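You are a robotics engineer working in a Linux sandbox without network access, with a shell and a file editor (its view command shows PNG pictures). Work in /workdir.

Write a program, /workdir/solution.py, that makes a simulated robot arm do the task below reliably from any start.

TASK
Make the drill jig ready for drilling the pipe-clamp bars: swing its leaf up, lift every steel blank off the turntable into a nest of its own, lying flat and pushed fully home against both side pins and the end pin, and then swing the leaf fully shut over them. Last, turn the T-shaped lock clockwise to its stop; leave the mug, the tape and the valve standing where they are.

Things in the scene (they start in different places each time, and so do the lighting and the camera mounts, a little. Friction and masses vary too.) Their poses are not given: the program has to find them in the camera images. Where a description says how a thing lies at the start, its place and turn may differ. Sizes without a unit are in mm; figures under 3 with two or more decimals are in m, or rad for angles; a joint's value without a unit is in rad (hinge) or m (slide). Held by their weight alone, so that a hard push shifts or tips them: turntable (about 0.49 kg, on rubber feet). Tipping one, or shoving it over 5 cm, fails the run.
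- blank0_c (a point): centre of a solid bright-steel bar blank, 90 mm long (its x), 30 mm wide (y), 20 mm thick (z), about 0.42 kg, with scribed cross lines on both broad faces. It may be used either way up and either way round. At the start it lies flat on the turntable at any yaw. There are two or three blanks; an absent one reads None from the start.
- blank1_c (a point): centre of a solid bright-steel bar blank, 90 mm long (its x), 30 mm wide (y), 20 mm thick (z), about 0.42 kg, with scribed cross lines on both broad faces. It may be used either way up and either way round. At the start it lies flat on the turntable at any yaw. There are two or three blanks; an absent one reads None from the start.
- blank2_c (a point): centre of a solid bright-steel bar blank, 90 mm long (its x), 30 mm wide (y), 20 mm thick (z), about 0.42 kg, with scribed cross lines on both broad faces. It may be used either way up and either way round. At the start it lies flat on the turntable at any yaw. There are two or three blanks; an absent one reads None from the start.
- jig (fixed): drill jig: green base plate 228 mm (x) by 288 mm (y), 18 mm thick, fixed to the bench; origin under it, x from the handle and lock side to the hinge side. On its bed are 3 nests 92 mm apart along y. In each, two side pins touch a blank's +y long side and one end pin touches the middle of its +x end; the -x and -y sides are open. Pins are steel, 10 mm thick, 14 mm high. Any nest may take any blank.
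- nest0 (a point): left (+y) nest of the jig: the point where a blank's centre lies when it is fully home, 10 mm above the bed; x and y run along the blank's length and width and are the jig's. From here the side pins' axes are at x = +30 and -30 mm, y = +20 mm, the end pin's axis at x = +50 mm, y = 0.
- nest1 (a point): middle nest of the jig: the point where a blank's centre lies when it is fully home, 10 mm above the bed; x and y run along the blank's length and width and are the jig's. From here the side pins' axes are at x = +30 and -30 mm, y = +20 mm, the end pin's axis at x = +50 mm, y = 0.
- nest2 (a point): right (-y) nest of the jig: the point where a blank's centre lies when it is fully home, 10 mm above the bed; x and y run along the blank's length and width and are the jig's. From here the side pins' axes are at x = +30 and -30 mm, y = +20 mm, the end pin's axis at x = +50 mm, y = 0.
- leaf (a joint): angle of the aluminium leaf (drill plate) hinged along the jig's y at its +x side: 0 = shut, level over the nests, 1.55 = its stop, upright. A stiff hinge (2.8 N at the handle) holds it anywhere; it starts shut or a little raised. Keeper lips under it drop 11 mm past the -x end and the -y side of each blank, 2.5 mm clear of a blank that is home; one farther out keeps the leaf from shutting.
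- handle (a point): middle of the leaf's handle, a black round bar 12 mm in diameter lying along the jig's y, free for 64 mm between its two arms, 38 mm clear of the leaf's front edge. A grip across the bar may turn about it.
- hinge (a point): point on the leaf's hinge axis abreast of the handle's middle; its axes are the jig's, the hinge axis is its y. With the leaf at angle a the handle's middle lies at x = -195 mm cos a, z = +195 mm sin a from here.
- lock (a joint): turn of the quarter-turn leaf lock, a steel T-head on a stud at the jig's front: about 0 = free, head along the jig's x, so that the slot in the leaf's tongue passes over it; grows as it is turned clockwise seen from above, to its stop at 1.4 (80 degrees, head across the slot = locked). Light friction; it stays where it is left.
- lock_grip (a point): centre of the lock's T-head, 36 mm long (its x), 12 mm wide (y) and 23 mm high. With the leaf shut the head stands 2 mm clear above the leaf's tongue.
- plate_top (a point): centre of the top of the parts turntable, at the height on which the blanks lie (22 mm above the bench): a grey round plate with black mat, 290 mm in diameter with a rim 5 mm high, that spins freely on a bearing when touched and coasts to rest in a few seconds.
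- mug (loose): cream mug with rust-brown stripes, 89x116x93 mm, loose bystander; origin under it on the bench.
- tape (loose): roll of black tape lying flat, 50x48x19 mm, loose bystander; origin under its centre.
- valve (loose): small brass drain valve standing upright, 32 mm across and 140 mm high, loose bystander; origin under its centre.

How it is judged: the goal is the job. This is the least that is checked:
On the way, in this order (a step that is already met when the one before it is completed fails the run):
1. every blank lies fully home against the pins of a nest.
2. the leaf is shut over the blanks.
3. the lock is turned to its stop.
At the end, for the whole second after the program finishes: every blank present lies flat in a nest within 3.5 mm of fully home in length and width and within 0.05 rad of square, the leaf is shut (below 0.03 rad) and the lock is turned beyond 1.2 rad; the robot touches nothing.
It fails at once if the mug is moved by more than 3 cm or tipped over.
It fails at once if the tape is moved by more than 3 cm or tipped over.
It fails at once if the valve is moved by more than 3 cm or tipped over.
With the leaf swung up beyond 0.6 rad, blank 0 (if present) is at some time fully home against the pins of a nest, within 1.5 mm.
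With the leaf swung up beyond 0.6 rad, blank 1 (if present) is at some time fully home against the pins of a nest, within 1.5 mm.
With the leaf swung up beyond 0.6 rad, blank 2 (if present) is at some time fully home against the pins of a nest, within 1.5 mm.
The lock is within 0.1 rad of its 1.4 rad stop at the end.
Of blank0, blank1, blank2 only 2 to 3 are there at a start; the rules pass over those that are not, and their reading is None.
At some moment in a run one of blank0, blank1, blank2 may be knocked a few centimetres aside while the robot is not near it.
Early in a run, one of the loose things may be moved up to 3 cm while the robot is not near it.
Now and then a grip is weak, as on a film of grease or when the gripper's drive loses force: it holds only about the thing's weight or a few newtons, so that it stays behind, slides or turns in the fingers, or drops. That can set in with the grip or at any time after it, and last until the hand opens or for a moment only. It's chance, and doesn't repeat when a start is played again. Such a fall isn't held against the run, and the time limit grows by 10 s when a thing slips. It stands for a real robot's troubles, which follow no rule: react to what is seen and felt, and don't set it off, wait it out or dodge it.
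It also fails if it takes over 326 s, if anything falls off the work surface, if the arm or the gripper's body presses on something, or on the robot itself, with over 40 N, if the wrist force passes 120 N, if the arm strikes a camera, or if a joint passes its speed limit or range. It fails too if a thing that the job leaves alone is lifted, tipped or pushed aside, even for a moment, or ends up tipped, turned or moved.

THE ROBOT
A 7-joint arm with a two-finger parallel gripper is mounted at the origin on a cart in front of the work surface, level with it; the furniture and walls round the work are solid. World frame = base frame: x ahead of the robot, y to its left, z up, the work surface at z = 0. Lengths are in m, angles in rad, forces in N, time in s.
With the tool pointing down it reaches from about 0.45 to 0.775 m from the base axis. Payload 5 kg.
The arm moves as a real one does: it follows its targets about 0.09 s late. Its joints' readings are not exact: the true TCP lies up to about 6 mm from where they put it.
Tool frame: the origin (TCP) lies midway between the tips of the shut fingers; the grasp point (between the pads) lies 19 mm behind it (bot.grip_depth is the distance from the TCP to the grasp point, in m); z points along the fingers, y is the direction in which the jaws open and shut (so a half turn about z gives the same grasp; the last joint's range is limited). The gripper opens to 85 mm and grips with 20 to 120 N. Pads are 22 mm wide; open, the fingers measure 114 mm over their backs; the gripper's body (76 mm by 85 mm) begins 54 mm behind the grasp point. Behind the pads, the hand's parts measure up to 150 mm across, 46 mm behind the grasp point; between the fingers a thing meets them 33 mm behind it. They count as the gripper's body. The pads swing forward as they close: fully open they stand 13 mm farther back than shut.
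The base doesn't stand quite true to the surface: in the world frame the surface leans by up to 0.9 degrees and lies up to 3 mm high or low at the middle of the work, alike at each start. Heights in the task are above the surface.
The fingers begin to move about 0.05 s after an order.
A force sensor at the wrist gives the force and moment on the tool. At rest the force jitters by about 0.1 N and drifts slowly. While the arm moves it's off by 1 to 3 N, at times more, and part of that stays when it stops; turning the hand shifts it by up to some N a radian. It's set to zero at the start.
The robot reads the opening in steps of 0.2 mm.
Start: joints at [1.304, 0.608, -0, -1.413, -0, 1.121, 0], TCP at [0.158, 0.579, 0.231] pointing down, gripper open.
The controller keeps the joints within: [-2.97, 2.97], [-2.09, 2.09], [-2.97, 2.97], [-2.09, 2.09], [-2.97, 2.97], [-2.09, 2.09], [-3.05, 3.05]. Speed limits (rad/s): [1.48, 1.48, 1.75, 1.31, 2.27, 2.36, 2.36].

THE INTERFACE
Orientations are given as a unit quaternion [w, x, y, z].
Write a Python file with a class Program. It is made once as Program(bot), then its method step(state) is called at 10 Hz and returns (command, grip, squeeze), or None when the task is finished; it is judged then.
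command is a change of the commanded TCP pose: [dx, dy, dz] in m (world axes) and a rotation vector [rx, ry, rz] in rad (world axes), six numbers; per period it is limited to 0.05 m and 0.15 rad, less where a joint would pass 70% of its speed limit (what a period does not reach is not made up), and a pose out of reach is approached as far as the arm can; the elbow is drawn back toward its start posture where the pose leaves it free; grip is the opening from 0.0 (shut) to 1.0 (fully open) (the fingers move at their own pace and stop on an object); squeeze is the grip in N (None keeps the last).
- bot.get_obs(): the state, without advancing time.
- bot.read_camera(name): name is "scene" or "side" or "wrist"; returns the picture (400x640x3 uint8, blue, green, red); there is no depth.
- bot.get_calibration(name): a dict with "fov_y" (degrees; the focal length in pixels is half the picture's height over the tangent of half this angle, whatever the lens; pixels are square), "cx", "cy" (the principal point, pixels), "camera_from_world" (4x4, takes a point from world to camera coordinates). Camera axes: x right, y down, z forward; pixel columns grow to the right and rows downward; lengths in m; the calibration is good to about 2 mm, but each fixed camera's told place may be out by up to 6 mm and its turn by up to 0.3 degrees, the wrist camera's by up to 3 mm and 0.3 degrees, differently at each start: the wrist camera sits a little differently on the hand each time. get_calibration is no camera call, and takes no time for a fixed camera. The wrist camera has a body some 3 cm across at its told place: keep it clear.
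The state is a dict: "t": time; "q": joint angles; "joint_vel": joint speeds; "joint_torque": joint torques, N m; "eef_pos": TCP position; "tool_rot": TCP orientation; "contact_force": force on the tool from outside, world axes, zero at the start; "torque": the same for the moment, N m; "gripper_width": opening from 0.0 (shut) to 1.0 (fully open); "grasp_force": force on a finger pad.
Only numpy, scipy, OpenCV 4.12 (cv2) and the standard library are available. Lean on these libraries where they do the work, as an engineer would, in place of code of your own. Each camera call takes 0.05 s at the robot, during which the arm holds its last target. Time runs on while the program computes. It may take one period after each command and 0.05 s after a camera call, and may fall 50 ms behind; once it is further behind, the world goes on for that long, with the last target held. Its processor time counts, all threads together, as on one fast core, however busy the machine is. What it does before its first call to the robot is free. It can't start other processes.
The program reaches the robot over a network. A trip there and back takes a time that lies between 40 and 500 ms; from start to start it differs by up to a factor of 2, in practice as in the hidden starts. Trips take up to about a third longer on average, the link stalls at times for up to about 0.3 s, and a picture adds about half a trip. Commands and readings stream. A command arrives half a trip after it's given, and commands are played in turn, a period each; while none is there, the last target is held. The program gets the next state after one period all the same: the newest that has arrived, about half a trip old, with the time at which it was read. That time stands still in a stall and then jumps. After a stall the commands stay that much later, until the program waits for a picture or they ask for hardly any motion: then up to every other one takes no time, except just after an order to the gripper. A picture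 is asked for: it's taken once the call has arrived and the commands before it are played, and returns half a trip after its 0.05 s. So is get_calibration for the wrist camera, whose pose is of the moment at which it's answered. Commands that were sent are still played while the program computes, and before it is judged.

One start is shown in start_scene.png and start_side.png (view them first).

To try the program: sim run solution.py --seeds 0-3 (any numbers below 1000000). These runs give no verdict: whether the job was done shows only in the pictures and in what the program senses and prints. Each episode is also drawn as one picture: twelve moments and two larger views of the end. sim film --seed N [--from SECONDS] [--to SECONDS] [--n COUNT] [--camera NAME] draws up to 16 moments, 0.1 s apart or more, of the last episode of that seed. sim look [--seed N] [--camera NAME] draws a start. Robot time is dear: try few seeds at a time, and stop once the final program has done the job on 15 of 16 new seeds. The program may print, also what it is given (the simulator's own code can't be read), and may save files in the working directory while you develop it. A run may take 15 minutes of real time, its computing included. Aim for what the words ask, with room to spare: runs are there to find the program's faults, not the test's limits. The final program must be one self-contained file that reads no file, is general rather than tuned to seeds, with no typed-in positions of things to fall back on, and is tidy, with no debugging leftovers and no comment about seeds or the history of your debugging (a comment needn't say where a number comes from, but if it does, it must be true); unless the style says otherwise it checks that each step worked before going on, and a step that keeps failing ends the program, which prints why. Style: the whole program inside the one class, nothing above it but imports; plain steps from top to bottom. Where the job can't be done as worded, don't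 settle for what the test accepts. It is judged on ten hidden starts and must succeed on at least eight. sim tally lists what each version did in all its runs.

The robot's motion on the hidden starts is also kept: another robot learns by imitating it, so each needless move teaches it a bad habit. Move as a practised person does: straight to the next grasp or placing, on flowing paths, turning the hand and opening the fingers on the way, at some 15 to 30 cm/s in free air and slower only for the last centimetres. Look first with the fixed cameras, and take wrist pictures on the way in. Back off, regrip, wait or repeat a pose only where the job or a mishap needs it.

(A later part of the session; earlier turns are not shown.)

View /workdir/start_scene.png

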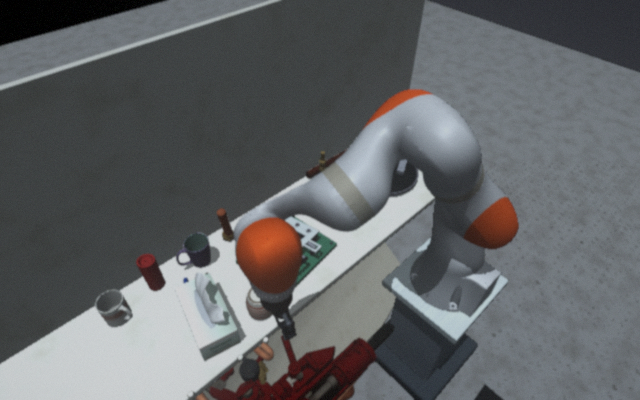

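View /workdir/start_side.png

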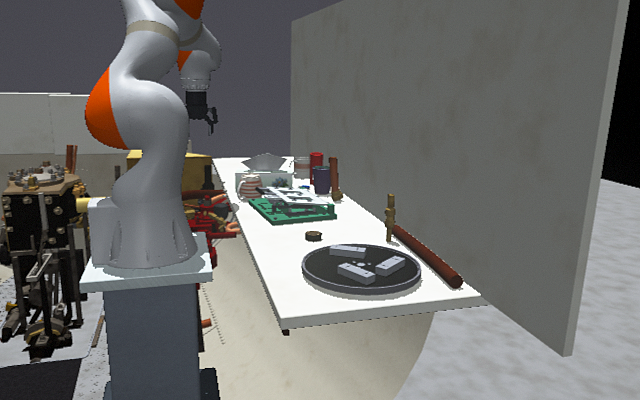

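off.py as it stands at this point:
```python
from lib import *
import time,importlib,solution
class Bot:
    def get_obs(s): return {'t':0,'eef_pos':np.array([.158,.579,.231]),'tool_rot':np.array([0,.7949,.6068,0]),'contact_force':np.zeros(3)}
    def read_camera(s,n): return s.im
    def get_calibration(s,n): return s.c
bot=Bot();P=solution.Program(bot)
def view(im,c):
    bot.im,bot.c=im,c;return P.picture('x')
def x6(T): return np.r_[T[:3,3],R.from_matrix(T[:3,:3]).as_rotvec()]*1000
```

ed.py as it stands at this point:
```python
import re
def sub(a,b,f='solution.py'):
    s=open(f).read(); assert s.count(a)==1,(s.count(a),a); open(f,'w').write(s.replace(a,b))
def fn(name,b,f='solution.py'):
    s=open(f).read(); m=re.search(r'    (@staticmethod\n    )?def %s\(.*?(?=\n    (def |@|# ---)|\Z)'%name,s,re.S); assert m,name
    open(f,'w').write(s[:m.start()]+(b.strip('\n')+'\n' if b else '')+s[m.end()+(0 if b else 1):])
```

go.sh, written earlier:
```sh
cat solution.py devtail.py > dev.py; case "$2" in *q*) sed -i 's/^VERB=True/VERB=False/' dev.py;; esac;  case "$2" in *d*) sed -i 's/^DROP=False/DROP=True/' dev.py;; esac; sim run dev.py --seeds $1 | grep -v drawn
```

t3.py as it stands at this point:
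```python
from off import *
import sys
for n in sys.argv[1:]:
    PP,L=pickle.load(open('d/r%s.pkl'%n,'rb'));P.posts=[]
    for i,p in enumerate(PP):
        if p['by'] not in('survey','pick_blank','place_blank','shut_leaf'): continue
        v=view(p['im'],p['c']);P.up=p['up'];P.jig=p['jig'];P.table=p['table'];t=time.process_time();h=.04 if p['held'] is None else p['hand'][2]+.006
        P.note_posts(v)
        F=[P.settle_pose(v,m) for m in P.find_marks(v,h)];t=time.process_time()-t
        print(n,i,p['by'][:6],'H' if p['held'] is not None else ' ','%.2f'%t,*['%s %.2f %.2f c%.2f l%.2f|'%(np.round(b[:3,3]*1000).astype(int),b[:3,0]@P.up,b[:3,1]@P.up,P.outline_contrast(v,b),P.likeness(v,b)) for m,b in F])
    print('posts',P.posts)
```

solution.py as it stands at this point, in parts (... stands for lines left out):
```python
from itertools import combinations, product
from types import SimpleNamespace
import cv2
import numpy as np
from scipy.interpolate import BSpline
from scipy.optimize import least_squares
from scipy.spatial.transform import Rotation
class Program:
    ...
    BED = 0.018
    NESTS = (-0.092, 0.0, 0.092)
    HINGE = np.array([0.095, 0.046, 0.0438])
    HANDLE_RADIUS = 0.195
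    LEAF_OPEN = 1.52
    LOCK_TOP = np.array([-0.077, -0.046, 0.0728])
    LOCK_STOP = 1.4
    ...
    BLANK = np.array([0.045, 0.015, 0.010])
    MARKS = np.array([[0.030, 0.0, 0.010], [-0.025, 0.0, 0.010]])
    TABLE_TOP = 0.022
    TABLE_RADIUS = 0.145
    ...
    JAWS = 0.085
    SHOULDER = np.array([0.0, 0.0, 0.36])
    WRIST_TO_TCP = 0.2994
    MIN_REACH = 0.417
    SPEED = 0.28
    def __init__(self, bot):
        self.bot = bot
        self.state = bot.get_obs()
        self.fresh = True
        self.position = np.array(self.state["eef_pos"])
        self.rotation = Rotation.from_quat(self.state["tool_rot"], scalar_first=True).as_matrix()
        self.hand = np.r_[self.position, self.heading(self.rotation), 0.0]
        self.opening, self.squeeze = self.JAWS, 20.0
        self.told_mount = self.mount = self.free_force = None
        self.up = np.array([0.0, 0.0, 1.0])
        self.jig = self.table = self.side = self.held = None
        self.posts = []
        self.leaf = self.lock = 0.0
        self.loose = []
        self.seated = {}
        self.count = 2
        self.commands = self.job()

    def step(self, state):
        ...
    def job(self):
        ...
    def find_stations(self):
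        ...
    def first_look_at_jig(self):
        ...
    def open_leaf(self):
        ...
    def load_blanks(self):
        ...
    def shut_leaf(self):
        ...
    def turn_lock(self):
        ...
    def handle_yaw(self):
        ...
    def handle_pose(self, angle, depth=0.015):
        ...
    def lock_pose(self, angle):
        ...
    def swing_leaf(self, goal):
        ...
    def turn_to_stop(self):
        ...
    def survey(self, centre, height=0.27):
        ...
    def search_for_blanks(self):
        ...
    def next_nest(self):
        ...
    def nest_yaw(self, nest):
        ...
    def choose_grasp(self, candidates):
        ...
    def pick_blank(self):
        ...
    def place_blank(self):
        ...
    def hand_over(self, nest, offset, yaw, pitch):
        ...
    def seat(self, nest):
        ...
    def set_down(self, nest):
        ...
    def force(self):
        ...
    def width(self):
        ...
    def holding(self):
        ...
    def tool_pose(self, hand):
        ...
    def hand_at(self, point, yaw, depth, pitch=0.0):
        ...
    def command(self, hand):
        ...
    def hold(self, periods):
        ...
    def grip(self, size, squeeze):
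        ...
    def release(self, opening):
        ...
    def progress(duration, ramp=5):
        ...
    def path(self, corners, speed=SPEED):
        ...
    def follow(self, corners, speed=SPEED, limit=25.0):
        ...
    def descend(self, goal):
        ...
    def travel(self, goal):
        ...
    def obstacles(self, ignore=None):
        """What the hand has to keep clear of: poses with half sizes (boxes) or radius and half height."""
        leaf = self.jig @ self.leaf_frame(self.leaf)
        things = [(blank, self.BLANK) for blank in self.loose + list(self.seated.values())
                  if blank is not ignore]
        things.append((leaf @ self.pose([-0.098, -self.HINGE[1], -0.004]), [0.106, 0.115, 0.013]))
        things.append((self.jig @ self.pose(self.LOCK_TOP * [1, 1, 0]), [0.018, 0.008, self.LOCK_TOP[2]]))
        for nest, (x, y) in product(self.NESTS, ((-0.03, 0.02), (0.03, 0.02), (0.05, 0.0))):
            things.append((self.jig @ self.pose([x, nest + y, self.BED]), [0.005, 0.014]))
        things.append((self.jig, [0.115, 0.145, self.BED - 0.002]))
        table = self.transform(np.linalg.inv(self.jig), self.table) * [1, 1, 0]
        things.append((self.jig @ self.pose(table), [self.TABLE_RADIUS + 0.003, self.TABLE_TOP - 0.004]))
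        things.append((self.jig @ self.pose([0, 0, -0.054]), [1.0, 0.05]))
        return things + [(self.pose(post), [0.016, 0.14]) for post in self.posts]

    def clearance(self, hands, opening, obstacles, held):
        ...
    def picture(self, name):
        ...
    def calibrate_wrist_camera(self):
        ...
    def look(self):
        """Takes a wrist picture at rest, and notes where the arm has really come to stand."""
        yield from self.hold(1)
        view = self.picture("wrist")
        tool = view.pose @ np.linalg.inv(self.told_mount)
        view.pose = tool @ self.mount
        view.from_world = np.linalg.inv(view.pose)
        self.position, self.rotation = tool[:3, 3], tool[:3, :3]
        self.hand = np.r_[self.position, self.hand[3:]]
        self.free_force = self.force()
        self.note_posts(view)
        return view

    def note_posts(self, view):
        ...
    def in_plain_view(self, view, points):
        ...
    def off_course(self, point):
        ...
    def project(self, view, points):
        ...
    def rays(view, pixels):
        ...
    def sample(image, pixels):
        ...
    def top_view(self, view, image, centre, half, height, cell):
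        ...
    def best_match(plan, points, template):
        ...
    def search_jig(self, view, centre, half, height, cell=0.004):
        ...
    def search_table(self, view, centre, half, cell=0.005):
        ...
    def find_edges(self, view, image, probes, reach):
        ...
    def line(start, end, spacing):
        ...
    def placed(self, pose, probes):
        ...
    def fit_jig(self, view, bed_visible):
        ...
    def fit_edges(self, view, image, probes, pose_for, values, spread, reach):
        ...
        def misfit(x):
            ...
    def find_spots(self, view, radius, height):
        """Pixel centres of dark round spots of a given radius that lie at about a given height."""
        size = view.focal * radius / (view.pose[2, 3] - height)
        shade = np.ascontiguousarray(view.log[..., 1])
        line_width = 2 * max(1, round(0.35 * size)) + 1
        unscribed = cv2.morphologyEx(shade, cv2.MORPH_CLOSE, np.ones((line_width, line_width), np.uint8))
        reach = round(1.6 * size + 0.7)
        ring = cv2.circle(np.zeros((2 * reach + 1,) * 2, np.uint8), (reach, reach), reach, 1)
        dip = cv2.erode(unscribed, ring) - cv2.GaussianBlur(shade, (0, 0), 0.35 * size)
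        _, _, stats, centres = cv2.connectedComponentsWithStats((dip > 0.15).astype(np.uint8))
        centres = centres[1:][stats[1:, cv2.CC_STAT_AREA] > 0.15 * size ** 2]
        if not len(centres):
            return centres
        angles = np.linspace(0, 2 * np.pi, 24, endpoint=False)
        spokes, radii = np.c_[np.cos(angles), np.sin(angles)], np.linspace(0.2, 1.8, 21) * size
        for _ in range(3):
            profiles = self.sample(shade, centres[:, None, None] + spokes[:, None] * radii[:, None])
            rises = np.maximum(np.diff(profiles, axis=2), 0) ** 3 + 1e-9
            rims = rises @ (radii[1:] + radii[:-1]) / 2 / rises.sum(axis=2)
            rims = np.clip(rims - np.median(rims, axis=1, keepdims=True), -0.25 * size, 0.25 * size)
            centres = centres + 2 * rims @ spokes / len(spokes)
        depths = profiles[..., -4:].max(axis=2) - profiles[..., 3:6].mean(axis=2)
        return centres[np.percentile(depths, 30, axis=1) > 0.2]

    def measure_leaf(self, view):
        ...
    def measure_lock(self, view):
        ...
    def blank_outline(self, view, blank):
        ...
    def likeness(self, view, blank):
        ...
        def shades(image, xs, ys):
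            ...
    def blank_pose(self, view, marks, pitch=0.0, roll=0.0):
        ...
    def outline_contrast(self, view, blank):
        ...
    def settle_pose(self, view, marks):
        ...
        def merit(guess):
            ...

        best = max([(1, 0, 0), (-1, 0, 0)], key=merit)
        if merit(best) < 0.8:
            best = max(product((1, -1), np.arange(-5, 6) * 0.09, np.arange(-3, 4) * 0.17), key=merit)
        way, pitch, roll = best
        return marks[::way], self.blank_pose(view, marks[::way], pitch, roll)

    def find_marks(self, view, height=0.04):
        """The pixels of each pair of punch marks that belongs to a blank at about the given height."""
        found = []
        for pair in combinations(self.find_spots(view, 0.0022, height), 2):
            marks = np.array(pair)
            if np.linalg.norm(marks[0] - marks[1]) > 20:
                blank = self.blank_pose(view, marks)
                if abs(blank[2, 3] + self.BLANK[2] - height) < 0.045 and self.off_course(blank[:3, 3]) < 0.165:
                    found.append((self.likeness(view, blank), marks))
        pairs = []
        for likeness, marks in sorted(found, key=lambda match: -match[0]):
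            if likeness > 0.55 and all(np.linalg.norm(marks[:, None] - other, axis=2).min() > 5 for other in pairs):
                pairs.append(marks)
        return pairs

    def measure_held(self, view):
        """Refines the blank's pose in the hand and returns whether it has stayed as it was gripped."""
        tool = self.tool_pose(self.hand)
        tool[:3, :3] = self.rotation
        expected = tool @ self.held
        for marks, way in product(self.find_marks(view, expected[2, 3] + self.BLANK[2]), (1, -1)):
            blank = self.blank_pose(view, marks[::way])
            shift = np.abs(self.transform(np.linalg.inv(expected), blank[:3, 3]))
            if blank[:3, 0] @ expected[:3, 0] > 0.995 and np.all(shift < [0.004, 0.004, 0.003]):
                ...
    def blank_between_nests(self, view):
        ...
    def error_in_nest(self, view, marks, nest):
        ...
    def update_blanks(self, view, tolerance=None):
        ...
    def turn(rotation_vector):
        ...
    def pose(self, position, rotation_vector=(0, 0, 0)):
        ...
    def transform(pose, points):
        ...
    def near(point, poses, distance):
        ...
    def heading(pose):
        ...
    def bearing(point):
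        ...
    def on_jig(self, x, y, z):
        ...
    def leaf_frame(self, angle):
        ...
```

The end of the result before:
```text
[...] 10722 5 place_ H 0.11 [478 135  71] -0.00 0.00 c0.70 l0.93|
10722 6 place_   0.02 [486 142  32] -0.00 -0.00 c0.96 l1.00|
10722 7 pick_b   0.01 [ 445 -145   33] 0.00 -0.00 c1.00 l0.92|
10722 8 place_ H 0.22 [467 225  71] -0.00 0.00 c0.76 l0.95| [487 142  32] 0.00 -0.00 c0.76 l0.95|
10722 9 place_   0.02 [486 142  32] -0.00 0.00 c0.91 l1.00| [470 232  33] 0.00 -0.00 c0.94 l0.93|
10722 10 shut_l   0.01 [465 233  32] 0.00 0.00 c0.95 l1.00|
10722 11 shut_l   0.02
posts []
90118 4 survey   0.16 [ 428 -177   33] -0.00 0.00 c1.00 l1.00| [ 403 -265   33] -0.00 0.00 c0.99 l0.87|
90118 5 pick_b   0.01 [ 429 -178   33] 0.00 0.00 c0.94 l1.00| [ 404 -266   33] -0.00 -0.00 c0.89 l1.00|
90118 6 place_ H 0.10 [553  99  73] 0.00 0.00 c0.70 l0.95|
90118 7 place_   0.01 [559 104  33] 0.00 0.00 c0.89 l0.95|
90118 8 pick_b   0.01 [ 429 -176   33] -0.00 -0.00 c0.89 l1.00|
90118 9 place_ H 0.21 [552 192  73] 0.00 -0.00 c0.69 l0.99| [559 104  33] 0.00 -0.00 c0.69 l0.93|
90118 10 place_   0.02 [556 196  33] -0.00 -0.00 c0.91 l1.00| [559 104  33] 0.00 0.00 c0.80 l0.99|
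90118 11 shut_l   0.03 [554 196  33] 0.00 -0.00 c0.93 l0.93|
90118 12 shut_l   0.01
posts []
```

```bash
cd /workdir; cat > t6.py <<'E'
from off import *
o=[]
for n,i in (('34500',3),('34500',4),('90104',9),('90104',11),('90112',32),('10722',9),('90118',2),('90118',4),('90118',7)):
    p=pickle.load(open('d/r%s.pkl'%n,'rb'))[0][i];im=p['im'].copy();hsv=cv2.cvtColor(im,cv2.COLOR_BGR2HSV)
    b=cv2.morphologyEx(cv2.inRange(hsv,(14,70,30),(30,255,255)),cv2.MORPH_OPEN,np.ones((5,5)))
    print(np.percentile(hsv[b>0],[10,50,90],axis=0).tolist() if b.any() else None)
    im[b>0,0]=255;o.append(im)
cv2.imwrite('pics/a.png',np.vstack([np.hstack(o[i:i+3]) for i in (0,3,6)]))
E
python3 t6.py
```

View /workdir/pics/a.png

```text
[[17.0, 78.0, 60.0], [21.0, 100.0, 77.0], [21.0, 104.0, 143.0]]
[[20.0, 98.0, 59.0], [21.0, 101.0, 67.0], [21.0, 105.0, 145.0]]
[[18.0, 71.5, 53.0], [19.0, 76.0, 62.0], [21.0, 84.0, 67.0]]
[[18.3, 78.3, 48.0], [20.0, 85.0, 52.0], [21.0, 92.0, 59.0]]
[[19.0, 97.0, 49.0], [21.0, 106.0, 60.0], [22.0, 111.0, 107.0]]
[[18.0, 109.0, 52.0], [19.0, 113.0, 59.0], [20.0, 118.0, 67.0]]
[[17.0, 82.0, 49.0], [20.0, 105.0, 61.0], [21.0, 110.0, 123.0]]
None
[[17.0, 84.0, 50.0], [20.0, 106.0, 60.0], [21.0, 111.0, 128.0]]
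```

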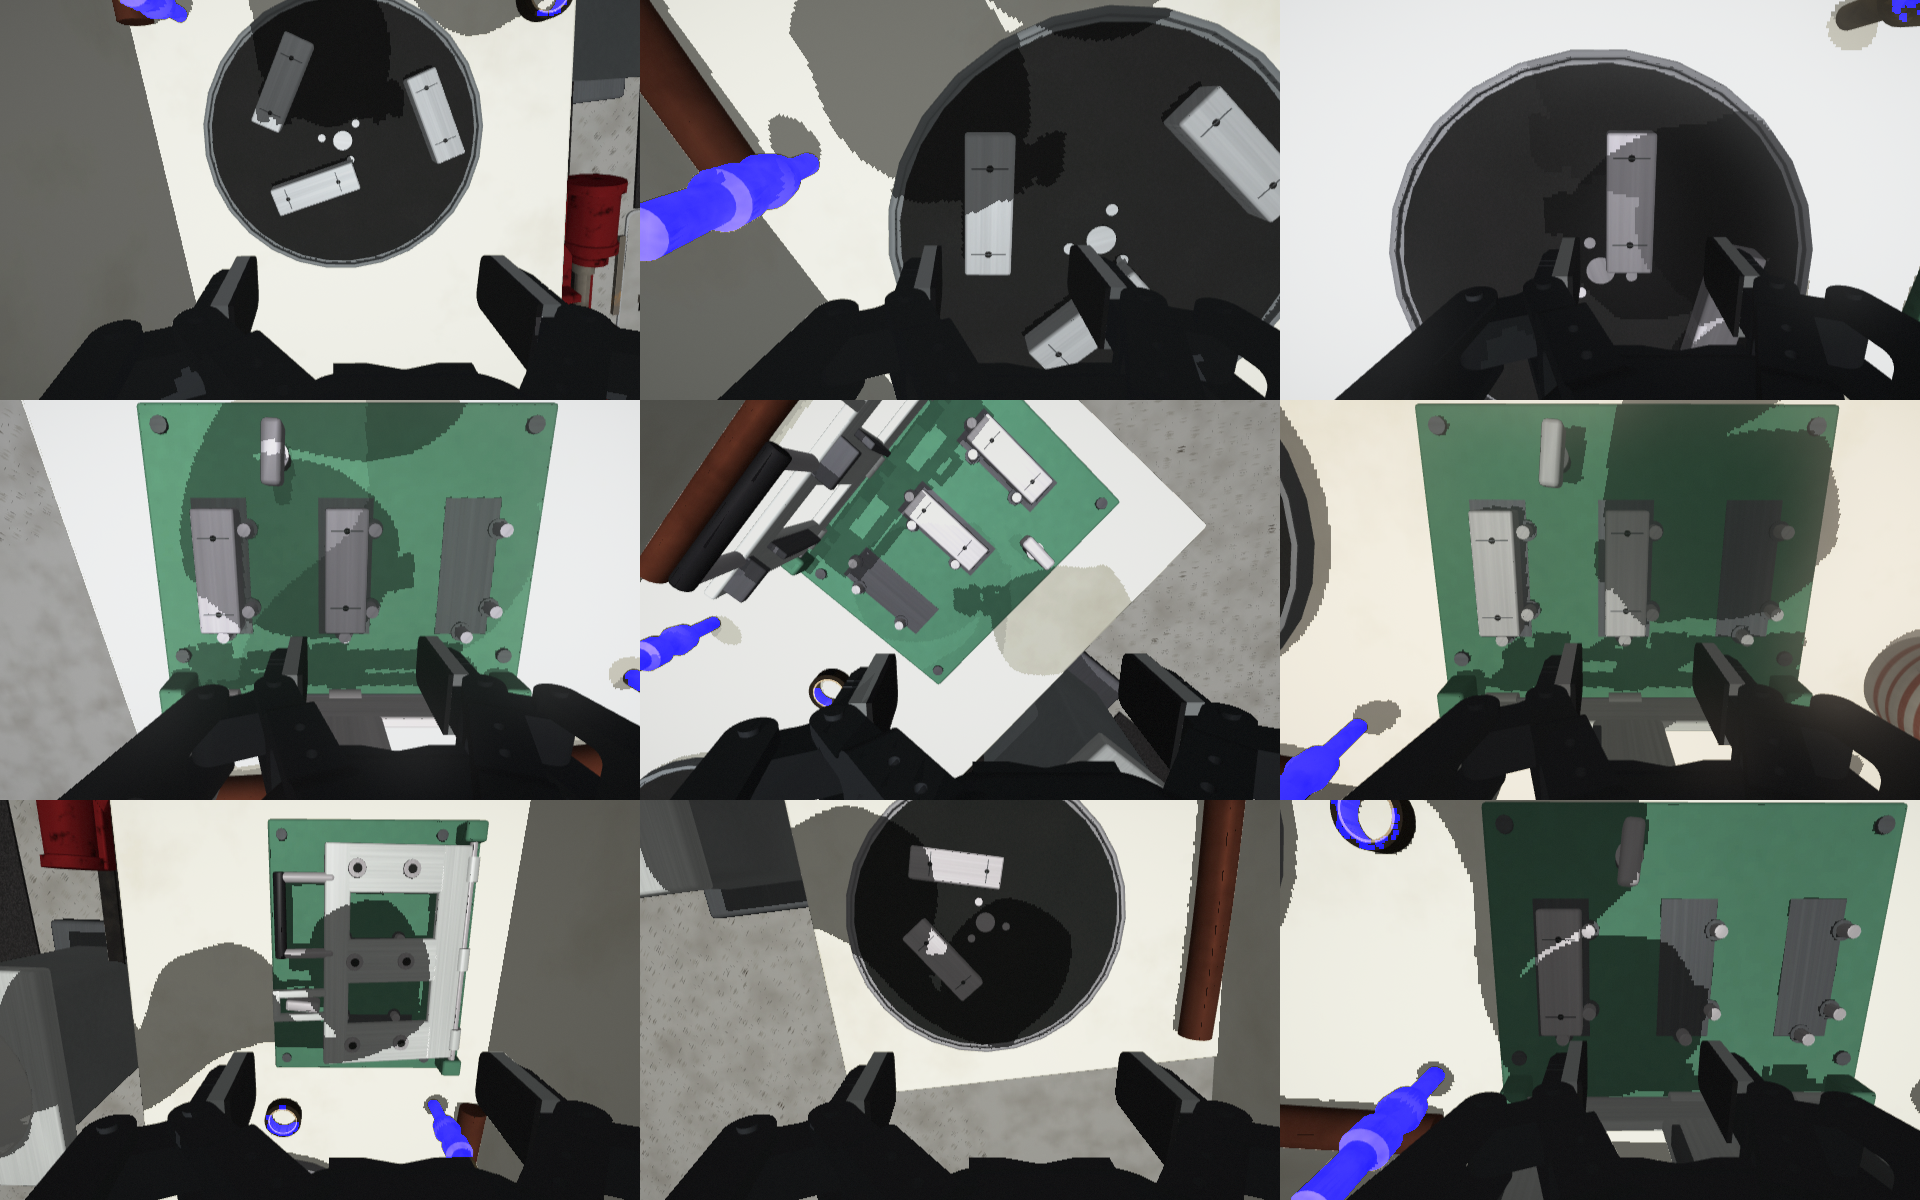

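```bash
cd /workdir; cat > e6.py <<'E'
from ed import *
fn('note_posts','''
    def note_valve(self, view):
        """Notes the valve's foot if it shows: the near end of a brass shape that leans away from the camera."""
        hsv = cv2.cvtColor(view.image.astype(np.uint8), cv2.COLOR_BGR2HSV)
        brass = cv2.morphologyEx(cv2.inRange(hsv, (16, 58, 30), (28, 255, 190)), cv2.MORPH_OPEN, np.ones((5, 5)))
        for contour in cv2.findContours(brass, cv2.RETR_EXTERNAL, cv2.CHAIN_APPROX_NONE)[0]:
            rays = self.rays(view, contour[:, 0])
            ground = rays[:, :2] * view.pose[2, 3] / -rays[:, 2:]
            distances = np.linalg.norm(ground, axis=1)
            outwards = ground[np.argmin(distances)] / (distances.min() + 1e-9)
            foot, before = (np.r_[view.pose[:2, 3] + (distances.min() + d) * outwards, 0.0] for d in (0.005, -0.008))
            upright = np.ptp(distances) > max(0.05, 1.5 * np.ptp(ground @ [-outwards[1], outwards[0]]))
            unhidden = self.sample(hsv, self.project(view, [before]))[0]
            if upright and unhidden[1] < 58 and unhidden[2] > 70 and self.off_course(foot) < 0.22:
                self.valve = foot
''')
sub("self.note_posts(view)","self.note_valve(view)")
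sub("self.jig = self.table = self.side = self.held = None\n        self.posts = []","self.jig = self.table = self.valve = self.side = self.held = None")
sub("        return things + [(self.pose(post), [0.016, 0.14]) for post in self.posts]\n","        if self.valve is not None:\n            things.append((self.pose(self.valve), [0.016, 0.14]))\n        return things\n")
sub('''        return centres[np.percentile(depths, 30, axis=1) > 0.2]
''','''        surround = np.percentile(profiles[..., -4:].max(axis=2), 25, axis=1)
        return centres[(np.percentile(depths, 30, axis=1) > 0.2) & (surround > np.log(55))]
''')
fn('find_marks','''
    def find_marks(self, view, height=0.04):
        """The pixels of each pair of punch marks that belongs to a blank at about the given height."""
        spots = self.find_spots(view, 0.0022, height)
        rays = self.rays(view, spots)
        places = view.pose[:3, 3] + rays * (height - view.pose[2, 3]) / rays[:, 2:]
        nearby = [i for i, place in enumerate(places) if self.off_course(place) < 0.19]
        found = []
        for i, j in combinations(nearby, 2):
            if 0.04 < np.linalg.norm(places[i] - places[j]) < 0.075:
                blank = self.blank_pose(view, spots[[i, j]])
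                if abs(blank[2, 3] + self.BLANK[2] - height) < 0.045 and self.off_course(blank[:3, 3]) < 0.16:
                    found.append((self.likeness(view, blank), spots[[i, j]]))
        pairs = []
        for likeness, marks in sorted(found, key=lambda match: -match[0]):
            if likeness > 0.58 and all(np.linalg.norm(marks[:, None] - other, axis=2).min() > 5 for other in pairs):
                pairs.append(marks)
        return pairs
''')
sub("P.posts=[]","P.valve=None",'t3.py');sub("P.note_posts(v)","P.valve=None;P.note_valve(v)",'t3.py');sub("    print('posts',P.posts)\n","",'t3.py');sub("'%.2f'%t,","'%.2f'%t,'' if P.valve is None else 'V%s'%np.round(P.valve[:2],3),",'t3.py')
E
python3 e6.py; python3 t3.py 90104 90112 90096 10722 90118 90102 90103 90111 90097| grep -E "V|surv" | cut -c1-170; sh go.sh 10-13 d
```

```text
90104 4 survey   0.08  [444 100  33] 0.00 0.00 c1.00 l1.00| [434 241  34] -0.00 -0.00 c1.00 l0.89| [519 156  34] -0.00 0.00 c1.00 l0.83|
90104 12 survey   0.03  [ 491 -219   26] -0.00 -0.00 c0.94 l1.00| [ 476 -310   24] -0.00 0.00 c1.00 l0.98|
90104 13 survey   0.09  [442  92  33] -0.00 0.00 c1.00 l0.97|
90104 16 place_   0.03 V[0.629 0.019] [ 475 -310   24] 0.00 -0.00 c0.90 l0.97| [ 491 -219   25] -0.00 -0.00 c0.99 l0.93| [ 507 -128   26] 0.00 0.00 c0.81 l0.75|
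90112 4 survey   0.07  [439 239  39] 0.00 -0.00 c1.00 l0.95| [467 340  40] 0.00 -0.00 c1.00 l0.79|
90112 9 survey   0.03  [455 299  38] 0.00 -0.00 c1.00 l1.00|
90112 21 survey   0.04 
90112 22 survey   0.04 
90112 24 survey   0.02 
90112 26 survey   0.01 
90112 28 survey   0.01 
90112 30 survey   0.01 
90112 31 survey   0.04 
90112 32 survey   0.04 V[0.63 0.02] [ 476 -336   28] 0.00 -0.00 c1.00 l1.00| [ 481 -243   30] 0.00 0.00 c1.00 l1.00|
90096 4 survey   0.08  [ 503 -141   34] 0.00 -0.00 c1.00 l1.00| [ 410 -201   33] -0.00 -0.00 c1.00 l0.80| [ 484 -246   33] 0.00 0.00 c0.97 l0.79|
90096 7 place_   0.01 V[ 0.638 -0.004] [498 162  32] 0.00 -0.00 c0.97 l0.92|
90096 10 place_   0.02 V[ 0.636 -0.006] [509 253  33] -0.00 0.00 c1.00 l0.89| [498 162  33] 0.00 -0.00 c0.86 l0.78|
90096 17 survey   0.02  [473 320  33] 0.00 -0.00 c1.00 l0.83| [508 253  32] 0.00 0.00 c0.89 l0.67|
10722 3 survey   0.03 V[0.648 0.027] [ 554 -194   33] -0.00 -0.00 c1.00 l1.00| [ 445 -149   33] 0.00 -0.00 c1.00 l0.89|
10722 6 place_   0.02 V[0.654 0.026] [486 142  32] -0.00 -0.00 c0.96 l1.00|
10722 9 place_   0.02 V[0.653 0.025] [486 142  32] -0.00 0.00 c0.91 l1.00| [470 232  33] 0.00 -0.00 c0.94 l0.93|
90118 4 survey   0.04  [ 428 -177   33] -0.00 0.00 c1.00 l1.00| [ 403 -265   33] -0.00 0.00 c0.99 l0.87|
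90118 7 place_   0.01 V[ 0.656 -0.008] [559 104  33] 0.00 0.00 c0.89 l0.95|
90118 9 place_ H 0.21 V[ 0.659 -0.008] [552 192  73] 0.00 -0.00 c0.69 l0.99| [559 104  33] 0.00 -0.00 c0.69 l0.93|
90118 10 place_   0.01 V[ 0.655 -0.008] [556 196  33] -0.00 -0.00 c0.91 l1.00| [559 104  33] 0.00 0.00 c0.80 l0.99|
90102 4 survey   0.07  [603 154  35] 0.00 -0.00 c1.00 l1.00| [520 242  37] -0.00 -0.00 c1.00 l1.00| [503 125  34] 0.00 0.00 c1.00 l0.84|
90102 8 pick_b   0.01 V[0.671 0.012] [507 125  35] -0.00 0.00 c1.00 l0.89|
90102 11 pick_b   0.01 V[0.671 0.016] [606 154  36] -0.00 -0.00 c1.00 l1.00|
90103 4 survey   0.12  [428 287  37] -0.00 -0.00 c1.00 l1.00| [471 148  35] 0.00 -0.00 c1.00 l0.99| [552 192  36] -0.00 -0.00 c1.00 l0.98|
90111 4 survey   0.08 V[0.655 0.029] [ 559 -106   33] -0.00 -0.00 c0.98 l1.00| [ 429 -133   31] -0.00 0.00 c1.00 l1.00|
90097 4 survey   0.04 V[0.641 0.017] [ 562 -129   33] 0.00 -0.00 c1.00 l1.00| [ 492 -175   35] 0.00 0.00 c1.00 l1.00|
90097 7 place_   0.01 V[0.638 0.015] [475 182  32] -0.00 0.00 c0.92 l0.93|
90097 10 place_   0.02 V[0.637 0.014] [475 181  31] 0.00 0.00 c0.89 l1.00| [465 273  33] 0.00 0.00 c0.99 l0.87|
seed 10: ran (1.63 s, 0.06 s of it while the program computed)
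  peaks (forces smoothed over 0.04 s; joint_speed as a share of its limit): {'wrist_N': 0.03, 'joint_speed': 0.0}
  printed:
    Stopped: the turntable is not in sight
    log 91256
seed 11: ran (93.79 s, 1.16 s of it while the program computed)
  peaks (forces smoothed over 0.04 s; joint_speed as a share of its limit): {'wrist_N': 50.02, 'joint_speed': 0.61}
  printed:
       3.7 leaf 0.198 (thought 0.000)
       9.6 leaf 1.514 (thought 1.520)
       16.6 FORCED DROP [ 0.41474799 -0.07673043  0.16274935]
    The blank slipped out of the fingers; looking for it.
       24.4 held True [-0.  0.  1.] [-0.   1.8  1.1]
    The blank is not square in the fingers; setting it down.
       28.1 nest 0 err 19.10
    The blank is not home yet; taking it again.
       29.3 nest 0 err 19.39
       31.8 held False [ 0.   0.  -4.5] [ 0.   0.  -4.5]
    The blank is not square in the fingers; setting it down.
       35.1 nest 0 err 15.68
    The blank is not home yet; taking it again.
       36.5 nest 0 err 16.02
       38.7 held True [ 0.   0.  -4.5] [-0.2  0.1 -4.8]
       41.8 nest 0 err 0.07
       47.1 FORCED DROP [ 0.41596849 -0.00101653  0.07349697]
    The blank slipped out of the fingers; looking for it.
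       49.3 nest 0 err 2.07
       57.0 held True [-0.   0.  -4.5] [ 0.4  0.1 -4.5]
       60.1 nest 0 err 0.06
       60.1 nest 1 err 0.10
       64.7 held False [-32.8   0.2  -8.2] [-32.8   0.2  -8.2]
    The blank is not square in the fingers; setting it down.
       68.6 nest 2 err 15.89
       68.6 nest 0 err 0.09
       68.6 nest 1 err 0.29
    The blank is not home yet; taking it again.
       71.7 nest 2 err 18.44
       71.7 nest 1 err 3.00
       76.0 held True [ 7.   0.  -4.5] [ 7.6  0.1 -4.4]
       78.9 nest 2 err 0.15
       78.9 nest 0 err 0.09
       78.9 nest 1 err 0.19
       80.9 leaf 1.514 (thought 1.514)
       80.9 nest 2 err 0.39
       80.9 nest 0 err 0.16
       80.9 nest 1 err 0.21
       87.3 leaf -0.002 (thought 0.012)
       87.3 lock 0.010
       92.2 lock 1.410
    Done: 3 blanks home, leaf shut and locked.
    log 37056
seed 12: ran (82.53 s, 1.18 s of it while the program computed)
  peaks (forces smoothed over 0.04 s; joint_speed as a share of its limit): {'wrist_N': 50.41, 'joint_speed': 0.55}
  printed:
       2.2 leaf 0.030 (thought 0.000)
       8.2 leaf 1.510 (thought 1.520)
       15.2 FORCED DROP [0.36369403 0.04720186 0.07764522]
    The blank slipped out of the fingers; looking for it.
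       21.2 held True [ 0. -0.  1.] [-0.1 -1.   1.1]
    The blank is not square in the fingers; setting it down.
       24.9 nest 0 err 14.90
    The blank is not home yet; taking it again.
       26.0 nest 0 err 14.97
       28.5 held True [ 0.   0.  -4.5] [-0.2  0.  -4.7]
       31.9 nest 0 err 0.10
       38.9 FORCED DROP [0.39972145 0.12925872 0.1675462 ]
    The blank slipped out of the fingers; looking for it.
       40.9 nest 0 err 1.13
       45.9 held True [-0.   0.  -4.5] [-0.1 -0.  -4.9]
       49.1 nest 0 err 0.11
       49.1 nest 1 err 0.14
       56.0 FORCED DROP [ 0.4206444  -0.03574275  0.1083283 ]
    The blank slipped out of the fingers; looking for it.
       63.6 held True [ 0.   0.  -4.5] [ 0.4 -0.  -4.3]
       66.7 nest 1 err 0.14
       66.7 nest 0 err 0.11
       66.7 nest 2 err 0.18
       68.7 leaf 1.514 (thought 1.510)
       68.7 nest 1 err 0.22
       68.7 nest 2 err 0.19
       75.3 leaf -0.002 (thought 0.006)
       75.3 lock 0.090
       80.7 lock 1.400
    Done: 3 blanks home, leaf shut and locked.
    log 50944
seed 13: ran (69.38 s, 0.87 s of it while the program computed)
  peaks (forces smoothed over 0.04 s; joint_speed as a share of its limit): {'wrist_N': 35.08, 'joint_speed': 0.69}
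  printed:
       2.6 leaf 0.302 (thought 0.000)
       7.8 leaf 1.506 (thought 1.520)
       14.1 FORCED DROP [ 0.44159763 -0.1524568   0.0762745 ]
    The blank slipped out of the fingers; looking for it.
    The blank slipped out of the fingers; looking for it.
       26.4 held True [-0.   0.  -4.5] [-0.4  0.1 -4.5]
       31.0 nest 0 err 0.14
       35.9 FORCED DROP [0.4882656  0.16997316 0.16678064]
    The blank slipped out of the fingers; looking for it.
       38.1 nest 0 err 2.61
       42.7 held True [ 0.   0.  -4.5] [-0.7  0.1 -4.6]
       45.9 nest 0 err 2.61
       45.9 nest 1 err 0.13
       47.1 nest 0 err 2.61
       47.1 nest 1 err 0.65
       49.8 held True [ 0.   0.  -4.5] [-0.7  0.1 -4.6]
       53.0 nest 0 err 0.18
       53.0 nest 1 err 0.15
       55.1 leaf 1.502 (thought 1.506)
       55.1 nest 1 err 0.24
       62.6 leaf -0.006 (thought -0.027)
       62.6 lock -0.010
       67.6 lock 1.420
    Done: 2 blanks home, leaf shut and locked.
    log 73856
4 run
```

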